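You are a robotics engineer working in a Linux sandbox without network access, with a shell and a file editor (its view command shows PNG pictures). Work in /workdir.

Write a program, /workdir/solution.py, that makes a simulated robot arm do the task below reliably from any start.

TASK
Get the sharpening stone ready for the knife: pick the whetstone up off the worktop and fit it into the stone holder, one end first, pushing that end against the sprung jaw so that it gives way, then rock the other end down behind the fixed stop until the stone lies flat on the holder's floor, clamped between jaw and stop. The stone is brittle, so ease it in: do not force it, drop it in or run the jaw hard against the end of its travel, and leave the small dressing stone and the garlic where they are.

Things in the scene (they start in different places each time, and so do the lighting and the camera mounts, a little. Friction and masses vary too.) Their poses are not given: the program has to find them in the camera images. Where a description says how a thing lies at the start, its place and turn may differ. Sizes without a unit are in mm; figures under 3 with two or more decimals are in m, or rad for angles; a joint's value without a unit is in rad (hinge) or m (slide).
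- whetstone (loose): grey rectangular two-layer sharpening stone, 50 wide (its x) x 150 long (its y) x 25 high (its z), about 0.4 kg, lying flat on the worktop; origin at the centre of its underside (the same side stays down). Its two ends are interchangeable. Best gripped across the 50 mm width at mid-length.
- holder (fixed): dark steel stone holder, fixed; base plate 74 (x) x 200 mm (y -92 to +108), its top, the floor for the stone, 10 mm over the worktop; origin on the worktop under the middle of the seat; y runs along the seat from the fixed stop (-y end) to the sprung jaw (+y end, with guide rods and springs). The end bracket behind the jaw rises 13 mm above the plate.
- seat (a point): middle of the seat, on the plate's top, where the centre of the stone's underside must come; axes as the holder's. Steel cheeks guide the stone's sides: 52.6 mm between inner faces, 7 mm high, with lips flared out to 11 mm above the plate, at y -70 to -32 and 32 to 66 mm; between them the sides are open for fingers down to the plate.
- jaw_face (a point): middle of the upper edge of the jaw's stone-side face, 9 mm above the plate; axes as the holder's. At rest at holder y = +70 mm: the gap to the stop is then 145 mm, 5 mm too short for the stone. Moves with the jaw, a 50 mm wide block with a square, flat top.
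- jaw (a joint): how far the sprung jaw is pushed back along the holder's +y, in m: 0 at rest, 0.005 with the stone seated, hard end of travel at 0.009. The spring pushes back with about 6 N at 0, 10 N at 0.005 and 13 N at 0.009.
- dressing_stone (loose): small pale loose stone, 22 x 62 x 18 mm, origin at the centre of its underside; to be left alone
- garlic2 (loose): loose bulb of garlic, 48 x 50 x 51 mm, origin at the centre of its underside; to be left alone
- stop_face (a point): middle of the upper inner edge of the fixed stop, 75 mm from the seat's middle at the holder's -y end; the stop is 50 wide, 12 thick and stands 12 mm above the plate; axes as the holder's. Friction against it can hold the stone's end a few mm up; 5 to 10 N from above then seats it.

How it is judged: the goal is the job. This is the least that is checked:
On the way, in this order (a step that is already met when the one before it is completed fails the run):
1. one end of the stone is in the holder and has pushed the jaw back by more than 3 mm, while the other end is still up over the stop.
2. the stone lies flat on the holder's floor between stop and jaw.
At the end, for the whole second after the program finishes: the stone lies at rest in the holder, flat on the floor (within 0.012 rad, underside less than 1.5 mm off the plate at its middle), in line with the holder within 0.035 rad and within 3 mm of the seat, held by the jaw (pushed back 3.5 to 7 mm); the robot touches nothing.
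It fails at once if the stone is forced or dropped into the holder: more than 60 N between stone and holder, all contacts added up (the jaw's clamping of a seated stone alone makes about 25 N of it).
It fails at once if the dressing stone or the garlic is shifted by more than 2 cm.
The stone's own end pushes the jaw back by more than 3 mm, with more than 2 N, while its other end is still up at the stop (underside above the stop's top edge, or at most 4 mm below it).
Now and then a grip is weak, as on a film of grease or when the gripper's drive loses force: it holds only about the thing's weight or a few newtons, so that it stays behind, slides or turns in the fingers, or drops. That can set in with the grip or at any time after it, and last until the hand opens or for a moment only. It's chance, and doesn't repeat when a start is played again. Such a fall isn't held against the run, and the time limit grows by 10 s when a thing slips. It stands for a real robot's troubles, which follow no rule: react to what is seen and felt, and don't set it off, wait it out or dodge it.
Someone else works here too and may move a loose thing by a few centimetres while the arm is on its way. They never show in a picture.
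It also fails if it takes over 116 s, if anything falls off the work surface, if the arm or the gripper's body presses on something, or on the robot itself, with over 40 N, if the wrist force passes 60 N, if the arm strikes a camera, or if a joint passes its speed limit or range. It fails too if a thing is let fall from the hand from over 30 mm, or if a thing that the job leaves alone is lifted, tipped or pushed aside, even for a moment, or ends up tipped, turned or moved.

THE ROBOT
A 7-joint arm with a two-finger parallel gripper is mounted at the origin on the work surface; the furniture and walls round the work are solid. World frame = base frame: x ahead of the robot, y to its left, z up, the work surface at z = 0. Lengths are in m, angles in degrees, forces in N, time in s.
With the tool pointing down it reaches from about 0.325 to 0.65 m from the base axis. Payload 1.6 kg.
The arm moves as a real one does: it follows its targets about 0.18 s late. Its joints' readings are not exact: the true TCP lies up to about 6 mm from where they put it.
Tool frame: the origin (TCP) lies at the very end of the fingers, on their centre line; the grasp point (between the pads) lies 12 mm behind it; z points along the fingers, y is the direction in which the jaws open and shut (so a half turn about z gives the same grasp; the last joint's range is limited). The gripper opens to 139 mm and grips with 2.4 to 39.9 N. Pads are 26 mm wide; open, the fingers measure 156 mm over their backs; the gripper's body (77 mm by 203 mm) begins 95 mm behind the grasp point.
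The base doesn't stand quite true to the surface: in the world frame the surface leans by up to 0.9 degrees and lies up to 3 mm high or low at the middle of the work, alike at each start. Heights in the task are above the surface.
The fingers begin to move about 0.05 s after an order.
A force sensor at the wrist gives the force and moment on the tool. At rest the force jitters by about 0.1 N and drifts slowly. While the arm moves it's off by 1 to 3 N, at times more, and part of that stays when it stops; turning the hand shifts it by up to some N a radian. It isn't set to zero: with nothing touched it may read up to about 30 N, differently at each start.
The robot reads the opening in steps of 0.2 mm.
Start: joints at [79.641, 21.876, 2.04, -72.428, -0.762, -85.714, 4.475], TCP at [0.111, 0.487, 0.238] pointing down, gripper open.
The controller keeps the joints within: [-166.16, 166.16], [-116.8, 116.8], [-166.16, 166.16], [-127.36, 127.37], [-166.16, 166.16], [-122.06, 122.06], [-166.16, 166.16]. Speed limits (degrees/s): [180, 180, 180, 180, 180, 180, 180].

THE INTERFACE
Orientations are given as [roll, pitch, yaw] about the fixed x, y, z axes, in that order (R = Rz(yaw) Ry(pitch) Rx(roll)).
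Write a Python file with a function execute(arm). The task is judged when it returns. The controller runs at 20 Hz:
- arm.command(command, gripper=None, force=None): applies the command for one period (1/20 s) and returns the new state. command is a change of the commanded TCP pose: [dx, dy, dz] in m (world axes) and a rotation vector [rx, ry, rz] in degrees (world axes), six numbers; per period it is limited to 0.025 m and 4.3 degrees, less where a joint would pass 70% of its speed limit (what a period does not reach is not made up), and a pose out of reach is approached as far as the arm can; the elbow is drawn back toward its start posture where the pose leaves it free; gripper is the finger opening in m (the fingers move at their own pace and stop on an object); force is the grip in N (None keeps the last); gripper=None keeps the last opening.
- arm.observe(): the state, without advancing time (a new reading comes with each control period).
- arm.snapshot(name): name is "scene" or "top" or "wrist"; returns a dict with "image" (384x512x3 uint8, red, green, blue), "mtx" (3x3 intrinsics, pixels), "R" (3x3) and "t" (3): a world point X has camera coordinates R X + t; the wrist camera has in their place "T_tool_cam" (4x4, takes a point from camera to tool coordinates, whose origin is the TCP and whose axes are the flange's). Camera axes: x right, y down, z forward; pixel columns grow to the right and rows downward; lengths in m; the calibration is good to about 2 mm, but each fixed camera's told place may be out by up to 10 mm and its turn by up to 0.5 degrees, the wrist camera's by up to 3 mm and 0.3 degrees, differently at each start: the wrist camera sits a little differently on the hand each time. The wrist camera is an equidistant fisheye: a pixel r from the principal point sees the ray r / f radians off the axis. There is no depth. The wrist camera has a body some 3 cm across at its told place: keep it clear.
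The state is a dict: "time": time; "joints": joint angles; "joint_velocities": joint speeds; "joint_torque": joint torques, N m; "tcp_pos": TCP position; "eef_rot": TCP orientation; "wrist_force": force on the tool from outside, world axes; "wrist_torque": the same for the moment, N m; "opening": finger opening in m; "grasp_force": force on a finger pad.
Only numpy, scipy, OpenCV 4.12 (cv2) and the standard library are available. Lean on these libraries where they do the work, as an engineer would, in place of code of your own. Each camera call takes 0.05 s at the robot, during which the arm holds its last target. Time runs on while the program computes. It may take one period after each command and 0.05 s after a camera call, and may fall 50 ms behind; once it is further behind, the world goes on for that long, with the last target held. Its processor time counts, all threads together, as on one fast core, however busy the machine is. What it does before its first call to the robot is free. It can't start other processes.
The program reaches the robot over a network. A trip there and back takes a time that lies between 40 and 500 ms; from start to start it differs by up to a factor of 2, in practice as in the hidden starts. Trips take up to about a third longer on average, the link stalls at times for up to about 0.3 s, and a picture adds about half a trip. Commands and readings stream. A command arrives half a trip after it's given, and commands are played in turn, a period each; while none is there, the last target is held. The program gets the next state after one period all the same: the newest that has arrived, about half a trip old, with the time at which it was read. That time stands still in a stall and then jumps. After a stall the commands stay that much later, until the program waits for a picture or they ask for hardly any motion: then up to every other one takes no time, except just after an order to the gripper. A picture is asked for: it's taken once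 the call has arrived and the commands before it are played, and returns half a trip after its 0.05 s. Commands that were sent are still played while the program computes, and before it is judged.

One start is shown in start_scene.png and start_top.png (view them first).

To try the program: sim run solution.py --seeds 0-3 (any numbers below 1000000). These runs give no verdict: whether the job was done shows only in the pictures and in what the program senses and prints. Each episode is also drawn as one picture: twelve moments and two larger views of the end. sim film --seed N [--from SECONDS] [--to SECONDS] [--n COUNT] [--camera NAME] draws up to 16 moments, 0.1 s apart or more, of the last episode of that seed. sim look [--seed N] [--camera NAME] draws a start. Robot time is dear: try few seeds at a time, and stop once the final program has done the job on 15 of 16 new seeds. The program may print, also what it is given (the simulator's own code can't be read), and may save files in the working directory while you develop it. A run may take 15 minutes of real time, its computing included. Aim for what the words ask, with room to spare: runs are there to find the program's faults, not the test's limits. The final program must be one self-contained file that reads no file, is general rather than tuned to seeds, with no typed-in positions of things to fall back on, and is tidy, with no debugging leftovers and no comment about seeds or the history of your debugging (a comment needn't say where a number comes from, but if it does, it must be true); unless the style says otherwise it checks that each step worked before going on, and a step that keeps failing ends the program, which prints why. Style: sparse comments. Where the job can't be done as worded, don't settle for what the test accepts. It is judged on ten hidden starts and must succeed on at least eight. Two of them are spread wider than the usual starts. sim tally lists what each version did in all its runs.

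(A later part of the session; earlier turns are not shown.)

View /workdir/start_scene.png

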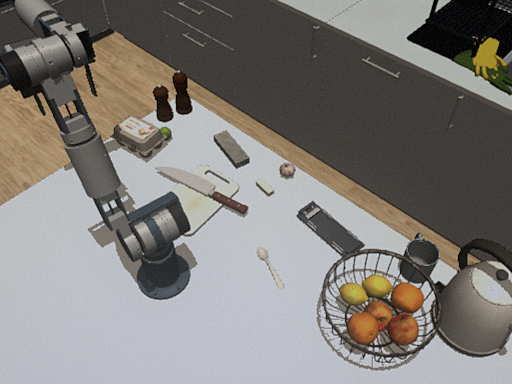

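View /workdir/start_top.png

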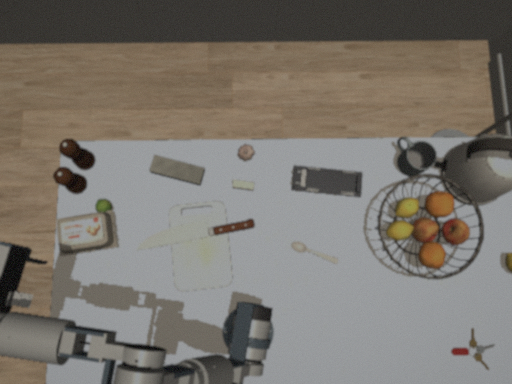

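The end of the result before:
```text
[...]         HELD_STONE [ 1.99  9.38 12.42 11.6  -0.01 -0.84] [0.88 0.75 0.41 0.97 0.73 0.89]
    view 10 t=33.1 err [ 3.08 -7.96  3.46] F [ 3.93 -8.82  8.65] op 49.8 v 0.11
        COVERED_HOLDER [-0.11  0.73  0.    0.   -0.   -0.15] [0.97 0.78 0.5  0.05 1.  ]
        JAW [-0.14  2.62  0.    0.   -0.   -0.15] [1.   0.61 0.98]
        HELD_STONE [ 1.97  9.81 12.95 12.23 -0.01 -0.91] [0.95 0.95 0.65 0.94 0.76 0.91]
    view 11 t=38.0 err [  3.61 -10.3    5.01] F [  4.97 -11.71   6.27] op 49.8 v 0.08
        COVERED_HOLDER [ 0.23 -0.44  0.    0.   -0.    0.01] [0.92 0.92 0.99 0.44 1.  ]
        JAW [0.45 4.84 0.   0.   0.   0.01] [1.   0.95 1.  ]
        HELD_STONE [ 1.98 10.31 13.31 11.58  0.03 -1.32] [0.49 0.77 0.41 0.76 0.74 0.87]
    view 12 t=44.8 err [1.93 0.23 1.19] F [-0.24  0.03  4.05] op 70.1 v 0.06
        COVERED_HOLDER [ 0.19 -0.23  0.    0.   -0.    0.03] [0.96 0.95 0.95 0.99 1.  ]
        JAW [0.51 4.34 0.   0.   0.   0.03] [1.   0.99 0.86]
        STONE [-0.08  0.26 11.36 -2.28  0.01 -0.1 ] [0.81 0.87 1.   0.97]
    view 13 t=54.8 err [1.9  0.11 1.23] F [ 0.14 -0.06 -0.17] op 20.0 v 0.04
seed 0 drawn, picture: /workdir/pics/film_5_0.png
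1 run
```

View /workdir/pics/film_5_0.png

```bash
cd /workdir; cat > an.py <<'E'
import pickle,glob,sys,cv2,numpy as np
import solution as S
from solution import *
np.set_printoptions(precision=2,suppress=True,linewidth=200)
def load(k=-1): return pickle.load(open(sorted(glob.glob('d/run_*'))[k],'rb'))
def sheet(L,ks,out='m.png',z=3,box=(70,345,180,330),dots=True,cols=4):
    I=[]
    for k in ks:
        v=View(*L['views'][k][:2])
        im=cv2.resize(np.uint8(np.clip((v.image[...,::-1]/160)**.7*255,0,255)),None,fx=z,fy=z,interpolation=cv2.INTER_CUBIC)
        for kk,n,T,s in L['fits']:
            if kk==k and dots and hasattr(S,n) and s.mean()>.5:
                for p in v.project(apply(T,getattr(S,n).points[:,::6])).reshape(-1,2): cv2.circle(im,tuple(np.int32(p*z+z/2)),1,(0,0,255) if 'STONE' in n else (0,255,0),-1)
        im=im[box[0]*z:box[1]*z,box[2]*z:box[3]*z].copy(); cv2.putText(im,str(k),(5,25),0,.8,(255,0,0),2); I.append(im)
    while len(I)%cols: I.append(I[0]*0)
    cv2.imwrite(out,np.vstack([np.hstack(I[i:i+cols]) for i in range(0,len(I),cols)]))
def trace(L,t0,t1,every=2):
    H=L['views'][-1][3]
    for s,T,z,w in L['states'][::every]:
        if t0<=s['time']<=t1:
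            R=H[:3,:3].T; Rm=Rotation.from_euler('xyz',s['eef_rot'],degrees=True).as_matrix()
            print('%.2f'%s['time'],w,'cmd',R@(T[:3,3]-H[:3,3])*1e3,'pos',R@(s['tcp_pos']-H[:3,3])*1e3,'rerr',R@Rotation.from_matrix(Rm@T[:3,:3].T).as_rotvec(degrees=True),'F',R@(s['wrist_force']-z),'M',R@s['wrist_torque'],'%.1f %.1f'%(s['opening']*1e3,s['grasp_force']))
E
python3 -c "
from an import *
L=load(); sheet(L,range(5,13)); trace(L,15,20,3); trace(L,24,54,4)"
```

View /workdir/m.png

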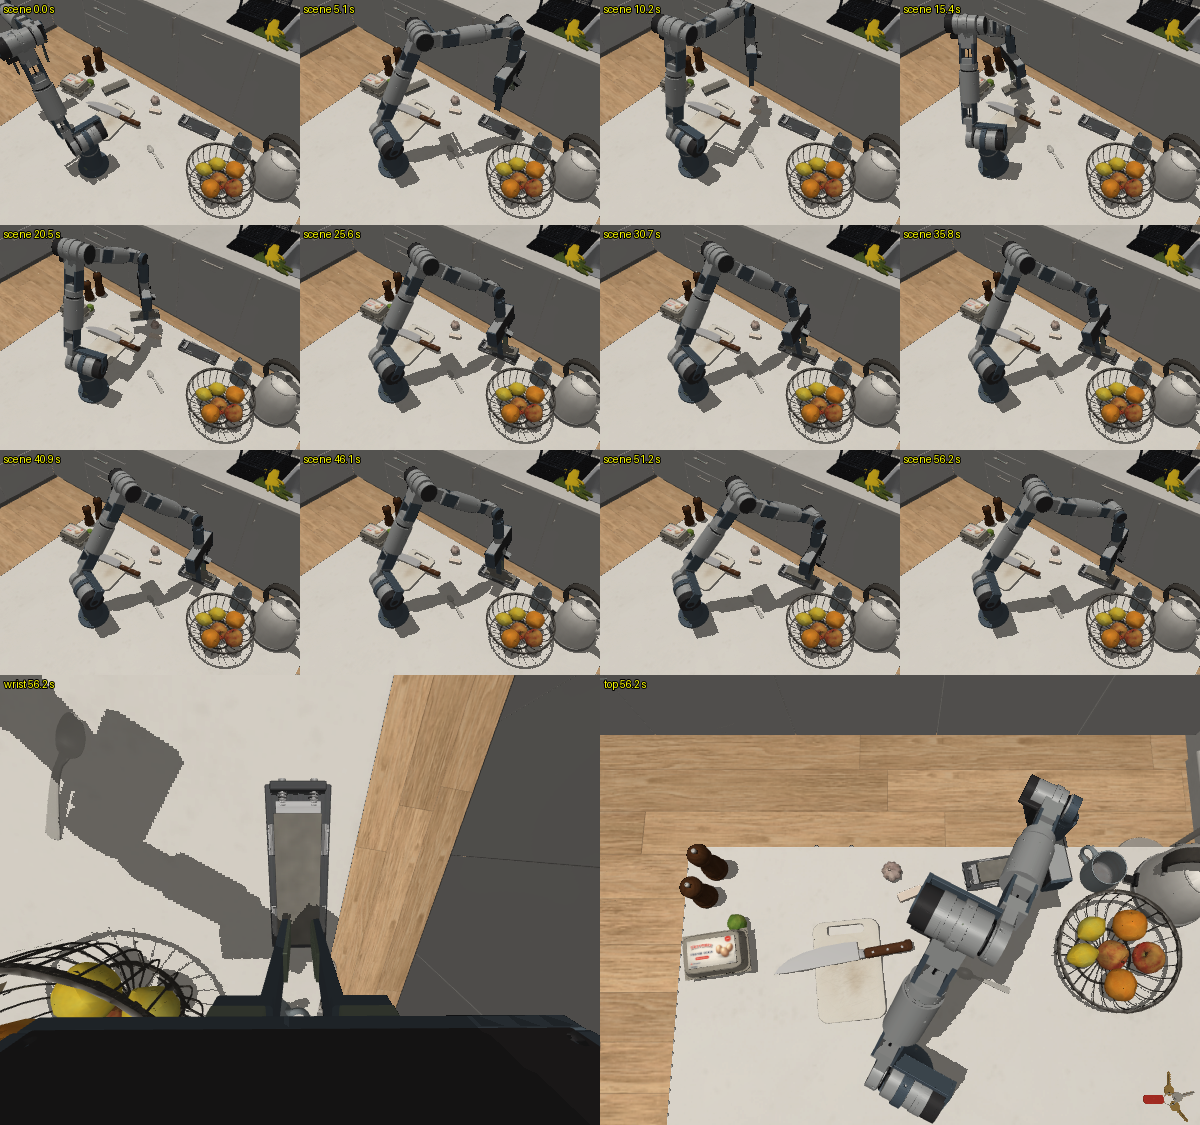

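```text
15.00 ('pick', 347) cmd [ 30.67 525.59  36.68] pos [ 33.09 524.54  48.67] rerr [ 0.16  0.21 -0.27] F [-0.18 -0.11 -0.17] M [ 0.16 -0.03 -0.02] 70.1 0.0
15.15 ('pick', 347) cmd [ 30.4  525.99  30.95] pos [ 33.78 525.07  47.08] rerr [ 0.2   0.13 -0.31] F [-0.53  0.13 -0.06] M [ 0.16 -0.02 -0.03] 70.1 0.0
15.31 ('pick', 347) cmd [ 30.13 526.39  25.21] pos [ 34.15 525.64  43.4 ] rerr [ 0.23  0.08 -0.32] F [-0.25 -0.08 -0.18] M [ 0.16 -0.02 -0.02] 70.1 0.0
15.44 ('pick', 347) cmd [ 29.89 526.75  20.1 ] pos [ 33.31 525.65  38.59] rerr [ 0.19  0.15 -0.33] F [ 0.05 -0.16  0.09] M [ 0.16 -0.02 -0.03] 70.1 0.0
15.61 ('pick', 347) cmd [ 29.71 527.02  16.23] pos [ 32.58 525.88  32.12] rerr [ 0.17  0.19 -0.3 ] F [ 0.27 -0.27 -0.04] M [ 0.16 -0.04 -0.03] 70.1 0.0
15.74 ('pick', 347) cmd [ 29.61 527.16  14.23] pos [ 32.19 526.16  27.05] rerr [ 0.16  0.21 -0.28] F [ 0.58 -0.13  0.13] M [ 0.17 -0.04 -0.02] 70.1 0.0
15.89 ('pick', 348) cmd [ 29.6  527.17  14.08] pos [ 31.87 526.47  21.95] rerr [ 0.16  0.22 -0.23] F [ 0.16 -0.03 -0.19] M [ 0.17 -0.03 -0.02] 70.1 0.0
16.06 ('pick', 348) cmd [ 29.6  527.17  14.08] pos [ 31.63 526.74  17.75] rerr [ 0.16  0.22 -0.2 ] F [ 0.29 -0.23 -0.12] M [ 0.17 -0.03 -0.03] 70.1 0.0
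16.21 ('pick', 349) cmd [ 29.6  527.17  14.08] pos [ 31.54 526.86  15.9 ] rerr [ 0.16  0.22 -0.18] F [-0.08 -0.17 -0.24] M [ 0.17 -0.03 -0.02] 70.1 0.0
16.36 ('pick', 349) cmd [ 29.6  527.17  14.08] pos [ 31.46 526.83  15.44] rerr [ 0.15  0.22 -0.18] F [ 0.07 -0.05  0.05] M [ 0.17 -0.03 -0.03] 70.1 0.0
16.51 ('pick', 349) cmd [ 29.6  527.17  14.08] pos [ 31.17 526.7   15.23] rerr [ 0.14  0.25 -0.18] F [ 0.01  0.06 -0.05] M [ 0.16 -0.03 -0.03] 61.8 0.0
16.66 ('pick', 349) cmd [ 29.6  527.17  14.08] pos [ 31.13 526.75  15.14] rerr [ 0.14  0.23 -0.18] F [0.35 0.2  0.79] M [ 0.15 -0.03 -0.02] 49.8 39.9
16.81 ('pick', 349) cmd [ 29.6  527.17  14.08] pos [ 31.12 526.74  15.15] rerr [ 0.15  0.22 -0.18] F [0.15 0.45 0.88] M [ 0.14 -0.03 -0.03] 49.8 39.9
16.95 ('pick', 349) cmd [ 29.6  527.17  14.08] pos [ 31.12 526.74  15.14] rerr [ 0.14  0.24 -0.18] F [0.32 0.16 0.59] M [ 0.14 -0.03 -0.03] 49.8 39.9
17.10 ('pick', 349) cmd [ 29.6  527.17  14.08] pos [ 31.12 526.74  15.14] rerr [ 0.14  0.26 -0.18] F [0.37 0.32 0.24] M [ 0.15 -0.04 -0.03] 49.8 39.9
17.25 ('pick', 354) cmd [ 29.61 527.13  15.98] pos [ 31.12 526.74  15.14] rerr [ 0.14  0.27 -0.18] F [-0.18  0.32 -0.  ] M [ 0.14 -0.01 -0.02] 49.8 39.9
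17.39 ('pick', 354) cmd [ 29.62 527.01  22.83] pos [ 31.12 526.74  15.14] rerr [ 0.14  0.27 -0.18] F [ 0.09 -0.08 -0.12] M [ 0.13  0.02 -0.02] 49.8 39.9
17.56 ('pick', 354) cmd [ 29.62 526.9   28.57] pos [ 31.13 526.74  15.14] rerr [ 0.14  0.27 -0.18] F [-0.19 -0.04 -1.08] M [ 0.13  0.01 -0.03] 49.8 39.9
17.71 ('pick', 355) cmd [ 29.62 526.89  29.08] pos [ 30.4  526.5   15.49] rerr [ 0.08  0.42 -0.18] F [-0.34  0.13 -4.29] M [ 0.16 -0.05 -0.02] 49.8 39.8
17.86 ('pick', 355) cmd [ 29.62 526.89  29.08] pos [ 29.82 526.02  19.96] rerr [-0.01  0.58 -0.18] F [ 0.25  0.37 -4.71] M [ 0.16 -0.04 -0.03] 49.8 39.8
18.00 ('pick', 355) cmd [ 29.62 526.89  29.08] pos [ 31.07 526.41  26.64] rerr [ 0.09  0.36 -0.18] F [-0.07  0.32 -3.86] M [ 0.15 -0.05 -0.02] 49.8 39.8
18.65 ('insert', 375) cmd [ 29.63 526.83  32.86] pos [ 31.53 526.61  30.37] rerr [ 0.16  0.21 -0.18] F [ 0.09 -0.03 -4.44] M [ 0.14 -0.04 -0.03] 49.8 39.8
18.80 ('insert', 375) cmd [ 29.68 526.14  70.47] pos [ 31.55 526.61  30.39] rerr [ 0.16  0.21 -0.18] F [-0.01 -0.13 -4.54] M [ 0.14 -0.04 -0.02] 49.8 39.8
18.95 ('insert', 375) cmd [ 29.71 525.64  97.34] pos [ 31.48 526.59  30.53] rerr [ 0.15  0.23 -0.18] F [ 0.27  0.06 -5.  ] M [ 0.15 -0.06 -0.02] 49.8 39.8
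19.09 ('insert', 376) cmd [ 29.44 520.85  97.22] pos [ 30.23 525.92  41.53] rerr [0.07 0.45 0.37] F [-0.71 -0.49 -6.59] M [ 0.14 -0.01 -0.02] 49.8 39.8
19.25 ('insert', 376) cmd [ 28.68 507.21  96.87] pos [ 32.2  525.98  76.33] rerr [0.18 0.15 1.95] F [-1.07  0.07 -2.98] M [ 0.14 -0.04 -0.02] 49.8 39.8
19.39 ('insert', 376) cmd [ 27.49 485.83  96.32] pos [ 32.69 525.83  94.7 ] rerr [ 0.28 -0.09  4.41] F [ 0.19  0.16 -3.47] M [ 0.15 -0.07 -0.01] 49.8 39.8
19.55 ('insert', 376) cmd [ 25.93 457.81  95.6 ] pos [ 31.31 523.18  98.38] rerr [ 0.43 -0.05  7.27] F [-0.37  1.5  -4.32] M [ 0.35  0.04 -0.03] 49.8 39.8
19.69 ('insert', 376) cmd [ 24.05 424.27  94.74] pos [ 31.13 508.03  98.46] rerr [ 0.3  -0.05  9.51] F [-0.02  0.25 -4.83] M [ 0.19 -0.04 -0.02] 49.8 39.8
19.84 ('insert', 376) cmd [ 21.94 386.3   93.76] pos [ 29.53 485.25  97.63] rerr [ 0.27  0.05 11.29] F [-0.49  0.27 -4.9 ] M [ 0.2  -0.05 -0.02] 49.8 39.8
19.99 ('insert', 376) cmd [ 19.63 345.01  92.7 ] pos [ 28.67 457.1   97.01] rerr [ 0.32 -0.06 12.78] F [ 0.75  0.51 -4.08] M [ 0.19 -0.06 -0.03] 49.8 39.8
24.31 ('insert', 383) cmd [ -0.01 -10.14  41.4 ] pos [  1.69 -10.53  42.35] rerr [ 0.26 -0.03 -0.22] F [ 2.52  1.33 -4.71] M [ 0.45 -0.13 -0.04] 49.8 39.8
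24.52 ('insert', 384) cmd [ -0.01 -10.15  41.31] pos [  1.79 -10.38  42.23] rerr [ 0.29 -0.02 -0.2 ] F [-0.06  0.01  0.15] M [ 0.46 -0.13 -0.04] 49.8 39.8
24.70 ('insert', 384) cmd [ -0.17 -10.27  39.42] pos [  1.75 -10.33  42.03] rerr [ 0.54 -0.02 -0.32] F [-0.15  0.11 -0.07] M [ 0.45 -0.13 -0.04] 49.8 39.8
24.91 ('insert', 384) cmd [ -0.45 -10.51  36.02] pos [  1.51 -10.26  41.13] rerr [ 1.    0.02 -0.57] F [-0.28  0.22  0.02] M [ 0.45 -0.14 -0.04] 49.8 39.8
25.11 ('insert', 384) cmd [ -0.75 -10.76  32.31] pos [  1.56 -10.51  40.23] rerr [ 1.25 -0.06 -0.74] F [-0.09  0.14 -0.21] M [ 0.47 -0.13 -0.04] 49.8 39.8
25.32 ('insert', 384) cmd [ -0.98 -10.95  29.51] pos [  0.83 -11.6   37.9 ] rerr [ 1.17 -0.12 -0.82] F [-0.25 -0.01  0.11] M [ 0.46 -0.12 -0.04] 49.8 39.8
25.52 ('insert', 385) cmd [ -1.04 -11.    28.64] pos [  1.08 -11.75  35.49] rerr [ 0.77 -0.22 -0.59] F [ 0.01  0.05 -0.16] M [ 0.49 -0.12 -0.04] 49.8 39.8
25.71 ('insert', 385) cmd [ -1.04 -10.99  28.24] pos [  1.46 -11.67  33.36] rerr [ 0.38 -0.26 -0.32] F [-0.39  0.11  1.28] M [ 0.54 -0.12 -0.04] 49.8 39.8
25.92 ('insert', 389) cmd [ -1.04 -11.    30.51] pos [  2.27 -12.01  32.58] rerr [ 0.13 -0.23  0.24] F [-0.37  0.51  7.17] M [ 0.83 -0.04 -0.05] 49.8 39.9
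26.12 ('insert', 389) cmd [ -1.04 -11.    34.17] pos [  2.08 -12.48  31.35] rerr [ 0.03 -0.19  0.1 ] F [-0.15 -1.64  7.67] M [ 0.41 -0.05 -0.03] 49.8 39.9
26.32 ('insert', 390) cmd [ -1.04 -11.    34.17] pos [  1.35 -11.54  30.6 ] rerr [ 0.21 -0.11 -0.37] F [ 0.35 -1.74  7.92] M [ 0.41 -0.2  -0.03] 49.8 39.9
26.51 ('insert', 390) cmd [ -1.04 -11.    34.17] pos [-0.41 -9.06 31.05] rerr [ 0.55  0.21 -0.41] F [ 0.23 -0.    1.81] M [ 0.53 -0.26 -0.07] 49.8 39.9
27.36 ('insert', 394) cmd [ -1.05 -10.96  34.13] pos [  0.34 -11.27  35.32] rerr [ 0.31 -0.01 -0.19] F [-0.07  0.19 -0.29] M [ 0.51 -0.14 -0.04] 49.8 39.8
27.56 ('insert', 394) cmd [ -1.09 -10.68  33.86] pos [  0.53 -11.32  35.4 ] rerr [ 0.54 -0.03 -0.21] F [-0.    0.03 -0.3 ] M [ 0.52 -0.13 -0.04] 49.8 39.8
27.75 ('insert', 394) cmd [ -1.17 -10.16  33.38] pos [  1.1  -11.36  35.56] rerr [ 0.91 -0.09 -0.23] F [-0.15  0.1  -0.14] M [ 0.52 -0.14 -0.04] 49.8 39.8
27.96 ('insert', 394) cmd [-1.27 -9.47 32.75] pos [  1.89 -12.7   36.21] rerr [ 1.18 -0.25 -0.33] F [-0.17 -0.24 -0.13] M [ 0.47 -0.13 -0.03] 49.8 39.8
28.16 ('insert', 394) cmd [-1.38 -8.67 32.  ] pos [  1.71 -10.52  34.88] rerr [ 1.6  -0.18 -0.27] F [ 0.12  0.23 -0.25] M [ 0.55 -0.14 -0.04] 49.8 39.8
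28.36 ('insert', 394) cmd [-1.51 -7.82 31.21] pos [ 1.15 -9.7  34.16] rerr [ 1.76 -0.12 -0.28] F [-0.04  0.15  0.08] M [ 0.53 -0.13 -0.04] 49.8 39.8
28.56 ('insert', 394) cmd [-1.63 -6.98 30.43] pos [ 0.9  -9.17 33.73] rerr [ 1.78 -0.11 -0.27] F [-0.23 -0.08  1.55] M [ 0.63 -0.11 -0.03] 49.8 39.9
28.76 ('insert', 394) cmd [-1.74 -6.2  29.71] pos [ 1.34 -9.07 34.14] rerr [ 1.63 -0.16  0.01] F [-0.09  0.26  5.9 ] M [ 0.76 -0.08 -0.05] 49.8 39.9
28.96 ('insert', 394) cmd [-1.84 -5.55 29.1 ] pos [ 1.18 -9.36 33.88] rerr [ 1.35 -0.23 -0.11] F [ 0.08 -1.17  7.54] M [ 0.45 -0.06 -0.02] 49.8 39.9
29.16 ('insert', 394) cmd [-1.91 -5.08 28.67] pos [ 0.72 -8.26 32.79] rerr [ 1.14 -0.24 -0.24] F [ 0.46 -2.42  7.97] M [ 0.31 -0.09 -0.05] 49.8 39.9
29.34 ('insert', 394) cmd [-1.94 -4.86 28.47] pos [ 0.72 -8.47 32.39] rerr [ 0.72 -0.3  -0.22] F [ 0.14 -3.09  8.26] M [ 0.05 -0.05 -0.06] 49.8 39.9
29.56 ('insert', 396) cmd [-1.94 -4.85 28.46] pos [ 0.5  -8.52 32.13] rerr [ 0.21 -0.33 -0.36] F [ 0.19 -4.83  8.45] M [-0.37 -0.06 -0.07] 49.8 39.9
29.75 ('insert', 396) cmd [-1.94 -4.85 28.46] pos [ 0.09 -8.54 31.96] rerr [-0.   -0.39 -0.63] F [ 1.12 -5.15  8.63] M [-0.43 -0.21 -0.08] 49.8 39.9
30.50 ('insert', 399) cmd [-1.94 -4.83 28.46] pos [ 0.1  -8.62 31.76] rerr [-0.15 -0.34 -0.61] F [ 1.26 -5.35  9.07] M [-0.43 -0.26 -0.08] 49.8 39.9
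30.71 ('insert', 399) cmd [-1.94 -4.45 28.46] pos [ 0.1  -8.62 31.76] rerr [-0.15 -0.34 -0.61] F [ 1.17 -5.29  9.  ] M [-0.43 -0.25 -0.08] 49.8 39.9
30.90 ('insert', 399) cmd [-1.94 -3.68 28.46] pos [ 0.1  -8.62 31.75] rerr [-0.16 -0.33 -0.61] F [ 1.2  -5.34  9.29] M [-0.43 -0.26 -0.08] 49.8 39.9
31.11 ('insert', 399) cmd [-1.94 -2.65 28.46] pos [ 0.08 -8.64 31.66] rerr [-0.19 -0.32 -0.62] F [ 1.34 -5.76  9.25] M [-0.51 -0.3  -0.08] 49.8 39.9
31.31 ('insert', 399) cmd [-1.94 -1.49 28.46] pos [-0.01 -8.67 31.46] rerr [-0.23 -0.32 -0.65] F [ 1.91 -6.39  8.85] M [-0.68 -0.38 -0.08] 49.8 39.9
31.49 ('insert', 399) cmd [-1.94 -0.36 28.46] pos [-0.12 -8.7  31.26] rerr [-0.27 -0.33 -0.71] F [ 1.92 -6.9   9.57] M [-0.77 -0.44 -0.07] 49.8 39.9
31.69 ('insert', 399) cmd [-1.94  0.62 28.46] pos [-0.25 -8.68 31.32] rerr [-0.32 -0.37 -0.79] F [ 2.33 -7.26  9.33] M [-0.91 -0.51 -0.06] 49.8 39.9
31.91 ('insert', 399) cmd [-1.94  1.31 28.46] pos [-0.36 -8.58 31.55] rerr [-0.41 -0.41 -0.85] F [ 2.77 -8.73  8.6 ] M [-1.17 -0.58 -0.08] 49.8 39.9
32.11 ('insert', 399) cmd [-1.94  1.57 28.46] pos [-0.41 -7.97 31.62] rerr [-0.43 -0.43 -0.88] F [ 2.78 -8.74  8.55] M [-1.24 -0.6  -0.08] 49.8 39.9
32.30 ('insert', 396) cmd [-1.94  1.57 28.46] pos [-0.44 -7.56 31.68] rerr [-0.45 -0.44 -0.9 ] F [ 2.99 -9.22  8.5 ] M [-1.31 -0.61 -0.09] 49.8 39.9
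32.51 ('insert', 396) cmd [-1.94  1.57 28.46] pos [-0.44 -7.3  31.72] rerr [-0.47 -0.44 -0.9 ] F [ 2.85 -9.12  8.34] M [-1.34 -0.61 -0.09] 49.8 39.9
33.16 ('insert', 399) cmd [-1.94  1.66 28.46] pos [-0.28 -6.86 31.77] rerr [-0.5 -0.4 -0.8] F [ 2.41 -9.49  8.44] M [-1.43 -0.53 -0.1 ] 49.8 39.9
33.36 ('insert', 399) cmd [-1.94  2.29 28.46] pos [-0.28 -6.86 31.77] rerr [-0.5 -0.4 -0.8] F [ 2.3  -9.64  8.48] M [-1.42 -0.53 -0.1 ] 49.8 39.9
33.55 ('insert', 399) cmd [-1.94  3.3  28.46] pos [-0.27 -6.85 31.79] rerr [-0.51 -0.4  -0.8 ] F [ 2.36 -9.74  8.45] M [-1.45 -0.54 -0.09] 49.8 39.9
33.77 ('insert', 399) cmd [-1.94  4.47 28.46] pos [-0.33 -6.69 31.86] rerr [-0.52 -0.42 -0.84] F [  2.72 -10.01   8.08] M [-1.53 -0.6  -0.09] 49.8 39.9
33.96 ('insert', 399) cmd [-1.94  5.54 28.46] pos [-0.45 -6.4  31.9 ] rerr [-0.53 -0.46 -0.91] F [  2.9  -10.31   8.12] M [-1.56 -0.66 -0.09] 49.8 39.9
34.17 ('insert', 399) cmd [-1.94  6.29 28.46] pos [-0.51 -5.65 31.97] rerr [-0.55 -0.48 -0.94] F [  2.82 -10.55   7.7 ] M [-1.63 -0.68 -0.09] 49.8 39.9
34.36 ('insert', 401) cmd [-1.94  6.48 28.45] pos [-0.53 -5.02 32.06] rerr [-0.59 -0.49 -0.95] F [  3.31 -10.91   7.65] M [-1.74 -0.7  -0.08] 49.8 39.9
34.57 ('insert', 401) cmd [-1.94  6.5  28.23] pos [-0.56 -4.56 32.15] rerr [-0.77 -0.5  -0.97] F [  3.14 -11.36   7.52] M [-1.82 -0.72 -0.08] 49.8 39.9
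34.76 ('insert', 401) cmd [-1.94  6.53 27.75] pos [-0.57 -4.4  32.18] rerr [-1.12 -0.5  -0.97] F [  3.43 -11.41   7.4 ] M [-1.85 -0.72 -0.09] 49.8 39.9
34.97 ('insert', 401) cmd [-1.94  6.59 27.06] pos [-0.34 -3.88 32.02] rerr [-1.55 -0.46 -0.84] F [  2.88 -11.91   7.89] M [-1.94 -0.62 -0.11] 49.8 39.9
35.17 ('insert', 401) cmd [-1.94  6.65 26.21] pos [-0.32 -3.73 31.63] rerr [-1.89 -0.47 -0.81] F [  3.18 -12.06   8.13] M [-2.01 -0.71 -0.12] 49.8 39.9
35.36 ('insert', 401) cmd [-1.94  6.72 25.24] pos [-0.31 -3.75 31.13] rerr [-2.16 -0.48 -0.81] F [  3.18 -12.26   8.  ] M [-2.03 -0.7  -0.13] 49.8 39.9
35.57 ('insert', 401) cmd [-1.94  6.8  24.19] pos [-0.33 -3.67 30.44] rerr [-2.3  -0.5  -0.84] F [  3.18 -12.41   7.1 ] M [-2.05 -0.71 -0.14] 49.8 39.9
35.76 ('insert', 401) cmd [-1.94  6.88 23.12] pos [-0.35 -3.48 29.75] rerr [-2.42 -0.53 -0.86] F [  3.46 -12.11   5.81] M [-2.08 -0.71 -0.15] 49.8 39.9
35.97 ('insert', 401) cmd [-1.94  6.95 22.06] pos [-0.35 -3.23 28.98] rerr [-2.42 -0.57 -0.87] F [  3.24 -12.29   4.32] M [-2.14 -0.73 -0.17] 49.8 39.9
36.17 ('insert', 401) cmd [-1.94  7.03 21.06] pos [-0.34 -3.26 27.97] rerr [-2.39 -0.57 -0.88] F [  3.36 -12.14   4.56] M [-2.14 -0.72 -0.18] 49.8 39.9
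36.36 ('insert', 401) cmd [-1.94  7.09 20.18] pos [-0.31 -3.35 26.99] rerr [-2.32 -0.57 -0.89] F [  3.02 -12.1    4.47] M [-2.12 -0.7  -0.19] 49.8 39.9
36.57 ('insert', 401) cmd [-1.94  7.15 19.44] pos [-0.3  -3.43 25.98] rerr [-2.12 -0.57 -0.9 ] F [  3.15 -11.81   5.11] M [-2.11 -0.69 -0.2 ] 49.8 39.9
36.77 ('insert', 401) cmd [-1.94  7.18 18.91] pos [-0.28 -3.49 25.1 ] rerr [-1.87 -0.57 -0.9 ] F [  2.91 -11.94   5.32] M [-2.09 -0.67 -0.2 ] 49.8 39.9
36.97 ('insert', 401) cmd [-1.94  7.21 18.62] pos [-0.25 -3.56 24.37] rerr [-1.56 -0.57 -0.9 ] F [  3.16 -11.82   5.59] M [-2.08 -0.66 -0.2 ] 49.8 39.9
37.17 ('insert', 402) cmd [-1.94  7.21 18.58] pos [-0.24 -3.61 23.83] rerr [-1.19 -0.57 -0.9 ] F [  3.06 -11.9    5.83] M [-2.07 -0.64 -0.21] 49.8 39.9
37.36 ('insert', 402) cmd [-1.94  7.21 18.58] pos [-0.23 -3.65 23.52] rerr [-0.97 -0.57 -0.9 ] F [  3.24 -12.     5.9 ] M [-2.08 -0.63 -0.22] 49.8 39.9
37.57 ('insert', 402) cmd [-1.94  7.21 18.58] pos [-0.22 -3.66 23.42] rerr [-0.9  -0.57 -0.89] F [  3.08 -12.27   5.77] M [-2.11 -0.62 -0.22] 49.8 39.9
38.21 ('insert', 405) cmd [-1.94  6.85 18.58] pos [-0.16 -3.65 23.39] rerr [-0.89 -0.57 -0.85] F [  2.79 -12.54   6.1 ] M [-2.2  -0.55 -0.22] 49.8 39.9
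38.42 ('insert', 405) cmd [-1.94  6.12 18.58] pos [-0.16 -3.65 23.39] rerr [-0.89 -0.57 -0.85] F [  2.78 -12.62   6.17] M [-2.18 -0.54 -0.22] 49.8 39.9
38.62 ('insert', 405) cmd [-1.94  5.51 18.58] pos [-0.11 -3.64 23.34] rerr [-0.87 -0.55 -0.83] F [  2.56 -12.42   6.28] M [-2.15 -0.52 -0.23] 49.8 39.9
38.81 ('insert', 406) cmd [-1.94  5.41 18.58] pos [-0.11 -3.67 23.21] rerr [-0.81 -0.54 -0.83] F [  2.54 -11.64   6.46] M [-1.98 -0.51 -0.22] 49.8 39.9
39.02 ('insert', 406) cmd [-1.94  5.41 18.58] pos [-0.12 -3.7  23.08] rerr [-0.75 -0.52 -0.83] F [  2.51 -11.09   6.78] M [-1.84 -0.51 -0.23] 49.8 39.9
39.22 ('insert', 406) cmd [-1.94  5.41 18.58] pos [-0.09 -3.71 23.04] rerr [-0.74 -0.51 -0.81] F [  2.29 -10.95   6.85] M [-1.83 -0.47 -0.24] 49.8 39.9
39.42 ('insert', 406) cmd [-1.94  5.41 18.58] pos [-0.07 -3.7  23.03] rerr [-0.73 -0.51 -0.8 ] F [  2.27 -11.12   6.89] M [-1.85 -0.45 -0.24] 49.8 39.9
39.62 ('insert', 407) cmd [-1.94  5.41 18.53] pos [-0.05 -3.7  23.02] rerr [-0.73 -0.51 -0.79] F [  2.41 -11.4    7.21] M [-1.87 -0.43 -0.25] 49.8 39.9
39.82 ('insert', 407) cmd [-1.94  5.41 18.33] pos [-0.07 -3.71 23.  ] rerr [-0.72 -0.51 -0.81] F [  2.4  -11.03   7.17] M [-1.83 -0.45 -0.24] 49.8 39.9
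40.01 ('insert', 407) cmd [-1.94  5.42 18.13] pos [-0.09 -3.72 22.97] rerr [-0.71 -0.52 -0.81] F [  2.27 -10.96   7.14] M [-1.81 -0.46 -0.23] 49.8 39.9
40.21 ('insert', 407) cmd [-1.94  5.42 17.93] pos [-0.11 -3.74 22.91] rerr [-0.7  -0.52 -0.83] F [  2.46 -10.84   7.47] M [-1.77 -0.48 -0.22] 49.8 39.9
40.42 ('insert', 407) cmd [-1.94  5.42 17.73] pos [-0.14 -3.76 22.83] rerr [-0.69 -0.52 -0.85] F [  2.51 -10.66   8.04] M [-1.73 -0.49 -0.23] 49.8 39.9
40.62 ('insert', 407) cmd [-1.94  5.43 17.53] pos [-0.16 -3.78 22.77] rerr [-0.68 -0.52 -0.87] F [  2.61 -10.53   8.39] M [-1.68 -0.49 -0.22] 49.8 39.9
40.82 ('insert', 407) cmd [-1.94  5.43 17.33] pos [-0.18 -3.8  22.68] rerr [-0.68 -0.52 -0.88] F [  2.77 -10.22   9.03] M [-1.61 -0.47 -0.22] 49.8 39.9
41.02 ('insert', 407) cmd [-1.94  5.44 17.13] pos [-0.19 -3.83 22.6 ] rerr [-0.67 -0.53 -0.89] F [  2.46 -10.16   9.61] M [-1.54 -0.44 -0.23] 49.8 39.9
41.21 ('insert', 408) cmd [-1.94  5.44 17.03] pos [-0.2  -3.85 22.53] rerr [-0.67 -0.53 -0.9 ] F [  2.29 -10.02   9.98] M [-1.47 -0.41 -0.23] 49.8 39.9
41.42 ('insert', 408) cmd [-1.94  5.44 17.03] pos [-0.22 -3.89 22.36] rerr [-0.66 -0.53 -0.9 ] F [ 2.36 -9.85 10.04] M [-1.44 -0.39 -0.21] 49.8 39.9
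41.61 ('insert', 408) cmd [-1.94  5.44 17.03] pos [-0.23 -3.92 22.23] rerr [-0.66 -0.53 -0.9 ] F [ 2.38 -9.69 10.01] M [-1.43 -0.39 -0.21] 49.8 39.9
41.81 ('insert', 408) cmd [-1.94  5.44 17.03] pos [-0.24 -3.93 22.2 ] rerr [-0.65 -0.54 -0.91] F [ 2.29 -9.6   9.43] M [-1.44 -0.4  -0.21] 49.8 39.9
42.01 ('insert', 408) cmd [-1.94  5.44 17.03] pos [-0.26 -3.94 22.13] rerr [-0.65 -0.54 -0.92] F [ 2.45 -9.74  9.65] M [-1.45 -0.42 -0.21] 49.8 39.9
42.21 ('insert', 410) cmd [-1.94  5.44 17.03] pos [-0.28 -3.95 22.12] rerr [-0.64 -0.54 -0.92] F [ 2.73 -9.49  9.53] M [-1.44 -0.42 -0.22] 49.8 39.9
42.42 ('insert', 410) cmd [-1.94  5.44 17.03] pos [-0.29 -3.95 22.1 ] rerr [-0.64 -0.54 -0.93] F [ 2.4  -9.71  9.52] M [-1.42 -0.43 -0.21] 49.8 39.9
42.61 ('insert', 410) cmd [-1.94  5.44 17.03] pos [ 0.7  11.   16.87] rerr [ 0.68  0.06 -0.09] F [0.59 0.45 4.26] M [ 0.35 -0.22 -0.03] 68.2 0.0
42.82 ('insert', 410) cmd [-1.94  5.44 17.03] pos [ 0.06  9.3  16.78] rerr [0.55 0.1  0.03] F [0.76 0.73 3.73] M [ 0.36 -0.18 -0.04] 69.9 0.0
43.02 ('insert', 410) cmd [-1.94  5.44 17.03] pos [ 0.56  7.91 17.41] rerr [ 0.41  0.02 -0.01] F [-0.38 -0.04  4.25] M [ 0.29 -0.12 -0.04] 69.9 0.0
43.20 ('insert', 411) cmd [-1.94  5.43 17.54] pos [ 0.48  6.62 17.86] rerr [ 0.33 -0.03 -0.09] F [-0.1   0.35  4.05] M [ 0.31 -0.15 -0.04] 70.1 0.0
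43.42 ('insert', 411) cmd [-1.93  5.25 27.24] pos [ 0.05  5.57 18.07] rerr [ 0.29 -0.04 -0.16] F [-0.08  0.26  3.99] M [ 0.33 -0.14 -0.04] 70.1 0.0
43.62 ('insert', 411) cmd [-1.91  4.98 41.82] pos [-0.04  5.2  18.3 ] rerr [ 0.28 -0.03 -0.17] F [0.19 0.21 4.17] M [ 0.33 -0.15 -0.04] 70.1 0.0
43.82 ('insert', 411) cmd [-1.9   4.81 51.52] pos [-0.99  4.87 24.6 ] rerr [ 0.31  0.15 -0.2 ] F [0.26 0.27 3.97] M [ 0.32 -0.15 -0.04] 70.1 0.0
44.02 ('insert', 412) cmd [-1.9   4.8  52.03] pos [-0.76  3.8  39.44] rerr [ 0.21  0.02 -0.26] F [-0.35 -0.09  4.3 ] M [ 0.32 -0.15 -0.04] 70.1 0.0
44.22 ('insert', 412) cmd [-1.9   4.8  52.03] pos [-0.01  4.06 49.87] rerr [ 0.21 -0.08 -0.21] F [0.28 0.07 4.01] M [ 0.33 -0.16 -0.04] 70.1 0.0
44.88 ('insert', 415) cmd [-1.9   4.8  52.03] pos [ 0.04  4.63 53.23] rerr [ 0.28 -0.06 -0.17] F [-0.15  0.21  3.92] M [ 0.31 -0.14 -0.04] 70.1 0.0
45.08 ('insert', 415) cmd [-1.9   4.8  52.03] pos [ 0.04  4.56 53.29] rerr [ 0.27 -0.06 -0.16] F [-0.2   0.12  4.07] M [ 0.32 -0.14 -0.04] 70.1 0.0
45.28 ('insert', 415) cmd [-1.9   4.8  52.03] pos [ 0.03  4.52 53.31] rerr [ 0.26 -0.06 -0.17] F [-0.1   0.15  4.02] M [ 0.32 -0.14 -0.04] 49.6 0.0
45.47 ('insert', 415) cmd [-1.9   4.8  52.03] pos [ 0.09  4.54 53.32] rerr [ 0.26 -0.06 -0.17] F [-0.27  0.01  3.87] M [ 0.31 -0.14 -0.04] 21.8 0.0
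45.67 ('insert', 415) cmd [-1.9   4.8  52.03] pos [ 0.09  4.49 53.34] rerr [ 0.26 -0.07 -0.17] F [-0.33  0.03  4.13] M [ 0.33 -0.14 -0.03] 20.0 0.0
45.87 ('insert', 415) cmd [-1.9   4.8  52.03] pos [ 0.12  4.46 53.36] rerr [ 0.26 -0.07 -0.17] F [-0.12  0.05  3.94] M [ 0.32 -0.14 -0.04] 20.0 0.0
46.08 ('insert', 416) cmd [-1.52 -4.09 49.84] pos [ 0.15  4.45 53.38] rerr [-1.33 -0.08  0.05] F [-0.25 -0.04  3.89] M [ 0.31 -0.14 -0.04] 20.0 0.0
46.27 ('insert', 416) cmd [ -0.75 -22.37  45.34] pos [-0.01  4.47 53.35] rerr [-4.55 -0.07  0.49] F [-0.09  0.16  3.89] M [ 0.34 -0.13 -0.05] 20.0 0.0
46.48 ('insert', 416) cmd [ -0.11 -37.52  41.61] pos [ 2.41 -0.92 53.86] rerr [-6.14 -0.27  1.05] F [0.24 1.29 3.9 ] M [ 0.32 -0.13 -0.04] 20.0 0.0
46.67 ('insert', 417) cmd [ -0. -40.  41.] pos [  2.05 -17.6   49.78] rerr [-3.93 -0.16  0.61] F [-0.26  1.02  3.97] M [ 0.25 -0.15 -0.04] 20.0 0.0
46.88 ('insert', 417) cmd [ -0. -40.  41.] pos [  0.43 -36.3   45.73] rerr [-1.2 -0.1 -0.2] F [-0.18  0.31  4.43] M [ 0.17 -0.13 -0.06] 20.0 0.0
47.08 ('insert', 417) cmd [ -0. -40.  41.] pos [  1.24 -40.75  43.31] rerr [ 0.04 -0.09 -0.29] F [-0.27  0.25  4.69] M [ 0.17 -0.14 -0.05] 20.0 0.0
47.28 ('insert', 417) cmd [ -0. -40.  41.] pos [  2.11 -40.11  42.65] rerr [ 0.23 -0.07 -0.16] F [0.02 0.43 4.7 ] M [ 0.19 -0.14 -0.06] 20.0 0.0
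47.47 ('insert', 418) cmd [ -0. -40.  41.] pos [  2.13 -40.06  42.41] rerr [ 0.25 -0.05 -0.15] F [-0.22  0.38  4.61] M [ 0.18 -0.14 -0.05] 20.0 0.0
47.67 ('insert', 419) cmd [ -0.  -40.   40.9] pos [  2.17 -40.    42.31] rerr [ 0.27 -0.05 -0.15] F [ 0.15 -0.03  0.02] M [ 0.18 -0.14 -0.05] 20.0 0.0
47.88 ('insert', 419) cmd [ -0.   -39.99  40.5 ] pos [  2.03 -40.16  42.28] rerr [ 0.27 -0.05 -0.17] F [0.19 0.09 0.06] M [ 0.18 -0.14 -0.05] 20.0 0.0
48.08 ('insert', 419) cmd [ -0.   -39.98  40.1 ] pos [  2.   -40.21  42.27] rerr [ 0.27 -0.05 -0.18] F [ 0.03  0.02 -0.01] M [ 0.17 -0.14 -0.05] 20.0 0.0
48.27 ('insert', 419) cmd [ -0.   -39.98  39.7 ] pos [  2.09 -40.29  42.03] rerr [ 0.27 -0.06 -0.18] F [-0.1  -0.19  0.05] M [ 0.17 -0.14 -0.05] 20.0 0.0
48.48 ('insert', 419) cmd [ -0.   -39.97  39.3 ] pos [  2.34 -40.55  41.78] rerr [ 0.23 -0.08 -0.18] F [ 0.21 -0.01  0.09] M [ 0.18 -0.14 -0.06] 20.0 0.0
48.68 ('insert', 419) cmd [ -0.   -39.96  38.9 ] pos [  2.57 -40.75  41.54] rerr [ 0.21 -0.11 -0.18] F [ 0.06 -0.06 -0.09] M [ 0.18 -0.15 -0.05] 20.0 0.0
48.88 ('insert', 419) cmd [ -0.   -39.95  38.5 ] pos [  2.41 -40.62  41.03] rerr [ 0.22 -0.09 -0.18] F [ 0.14 -0.12 -0.  ] M [ 0.18 -0.15 -0.05] 20.0 0.0
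49.08 ('insert', 419) cmd [ -0.   -39.95  38.1 ] pos [  2.09 -40.37  40.39] rerr [ 0.25 -0.06 -0.18] F [ 0.15 -0.18  0.06] M [ 0.18 -0.15 -0.05] 20.0 0.0
49.28 ('insert', 419) cmd [ -0.   -39.94  37.7 ] pos [  1.98 -40.28  39.91] rerr [ 0.25 -0.05 -0.18] F [0.04 0.02 0.17] M [ 0.18 -0.14 -0.06] 20.0 0.0
49.48 ('insert', 419) cmd [ -0.   -39.93  37.3 ] pos [  1.95 -40.25  39.49] rerr [ 0.26 -0.04 -0.18] F [ 0.16 -0.08  0.34] M [ 0.18 -0.14 -0.06] 20.0 0.0
49.68 ('insert', 419) cmd [ -0.01 -39.92  36.9 ] pos [  1.93 -40.23  39.08] rerr [ 0.26 -0.04 -0.18] F [0.09 0.04 0.11] M [ 0.17 -0.14 -0.05] 20.0 0.0
49.88 ('insert', 419) cmd [ -0.01 -39.92  36.5 ] pos [  1.93 -40.22  38.7 ] rerr [ 0.26 -0.04 -0.18] F [ 0.13 -0.08  0.04] M [ 0.17 -0.15 -0.06] 20.0 0.0
50.08 ('insert', 419) cmd [ -0.01 -39.91  36.1 ] pos [  1.93 -40.21  38.29] rerr [ 0.26 -0.04 -0.18] F [ 0.28 -0.2  -0.14] M [ 0.17 -0.15 -0.06] 20.0 0.0
50.28 ('insert', 419) cmd [ -0.01 -39.9   35.7 ] pos [  1.93 -40.2   37.88] rerr [ 0.26 -0.04 -0.18] F [ 0.35 -0.24  0.04] M [ 0.18 -0.14 -0.05] 20.0 0.0
50.47 ('insert', 419) cmd [ -0.01 -39.9   35.3 ] pos [  1.93 -40.2   37.51] rerr [ 0.26 -0.04 -0.18] F [ 0.15 -0.26  0.09] M [ 0.17 -0.14 -0.05] 20.0 0.0
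50.67 ('insert', 419) cmd [ -0.01 -39.89  34.9 ] pos [  1.93 -40.19  37.09] rerr [ 0.26 -0.04 -0.18] F [ 0.19  0.13 -0.08] M [ 0.18 -0.15 -0.05] 20.0 0.0
50.88 ('insert', 419) cmd [ -0.01 -39.88  34.5 ] pos [  1.92 -40.18  36.68] rerr [ 0.26 -0.04 -0.18] F [ 0.07 -0.02 -0.07] M [ 0.17 -0.15 -0.06] 20.0 0.0
51.08 ('insert', 419) cmd [ -0.01 -39.87  34.1 ] pos [  1.92 -40.17  36.34] rerr [ 0.26 -0.04 -0.18] F [ 0.11 -0.17 -0.09] M [ 0.17 -0.15 -0.05] 20.0 0.0
51.28 ('insert', 419) cmd [ -0.01 -39.87  33.7 ] pos [  1.93 -40.17  35.94] rerr [ 0.26 -0.04 -0.18] F [ 0.07 -0.06  0.45] M [ 0.21 -0.12 -0.05] 20.0 0.3
51.48 ('insert', 419) cmd [ -0.01 -39.86  33.3 ] pos [  1.9  -40.24  35.89] rerr [ 0.25 -0.04 -0.43] F [-0.28  0.42  2.  ] M [ 0.28 -0.02 -0.06] 20.0 1.1
51.68 ('insert', 419) cmd [ -0.01 -39.85  32.9 ] pos [  1.92 -40.21  35.84] rerr [ 0.24 -0.05 -0.29] F [-0.66  1.05  4.94] M [ 0.45  0.1  -0.05] 20.0 2.4
51.88 ('insert', 419) cmd [ -0.01 -39.84  32.5 ] pos [  1.93 -40.2   35.8 ] rerr [ 0.24 -0.05 -0.27] F [-0.92  1.35  6.59] M [ 0.56  0.2  -0.06] 20.0 3.3
52.08 ('insert', 419) cmd [ -0.01 -39.84  32.1 ] pos [  1.93 -40.2   35.78] rerr [ 0.23 -0.05 -0.27] F [-1.21  1.6   7.89] M [ 0.62  0.27 -0.07] 20.0 3.9
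52.28 ('insert', 420) cmd [ -0.01 -39.84  32.  ] pos [  1.93 -40.2   35.76] rerr [ 0.23 -0.06 -0.26] F [-1.51  1.72  9.1 ] M [ 0.68  0.35 -0.07] 20.0 4.6
52.48 ('insert', 420) cmd [ -0.01 -39.84  32.  ] pos [  1.94 -40.2   35.75] rerr [ 0.22 -0.06 -0.26] F [-1.66  1.86 10.27] M [ 0.74  0.44 -0.07] 20.0 5.2
52.68 ('insert', 420) cmd [ -0.01 -39.84  32.  ] pos [  1.94 -40.2   35.74] rerr [ 0.22 -0.06 -0.26] F [-1.84  2.02 10.7 ] M [ 0.76  0.46 -0.07] 20.0 5.4
52.88 ('insert', 420) cmd [ -0.01 -39.84  32.  ] pos [  1.94 -40.2   35.74] rerr [ 0.22 -0.06 -0.26] F [-1.94  2.06 10.85] M [ 0.77  0.47 -0.07] 20.0 5.4
53.08 ('insert', 420) cmd [ -0.01 -39.84  32.  ] pos [  1.94 -40.2   35.74] rerr [ 0.22 -0.06 -0.26] F [-1.9   2.06 10.9 ] M [ 0.76  0.47 -0.07] 20.0 5.4
53.27 ('insert', 421) cmd [ -0.01 -39.91  36.13] pos [  1.94 -40.2   35.74] rerr [ 0.22 -0.06 -0.26] F [-1.86  1.96 10.91] M [ 0.76  0.47 -0.07] 20.0 5.4
53.48 ('insert', 421) cmd [  0.01 -40.16  49.5 ] pos [  1.94 -40.2   35.74] rerr [ 0.22 -0.06 -0.26] F [-1.84  1.99 10.84] M [ 0.77  0.47 -0.07] 20.0 5.4
53.67 ('insert', 421) cmd [  0.03 -40.4   62.86] pos [  1.91 -40.17  35.82] rerr [ 0.23 -0.03 -0.23] F [ 0.34 -0.08  4.98] M [ 0.23 -0.09 -0.06] 20.0 2.5
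53.87 ('insert', 422) cmd [  0.03 -40.48  67.  ] pos [ -0.31 -38.54  42.29] rerr [ 0.59  0.39 -0.21] F [-0.1  -0.67 -0.74] M [ 0.15 -0.15 -0.05] 20.0 0.0
```

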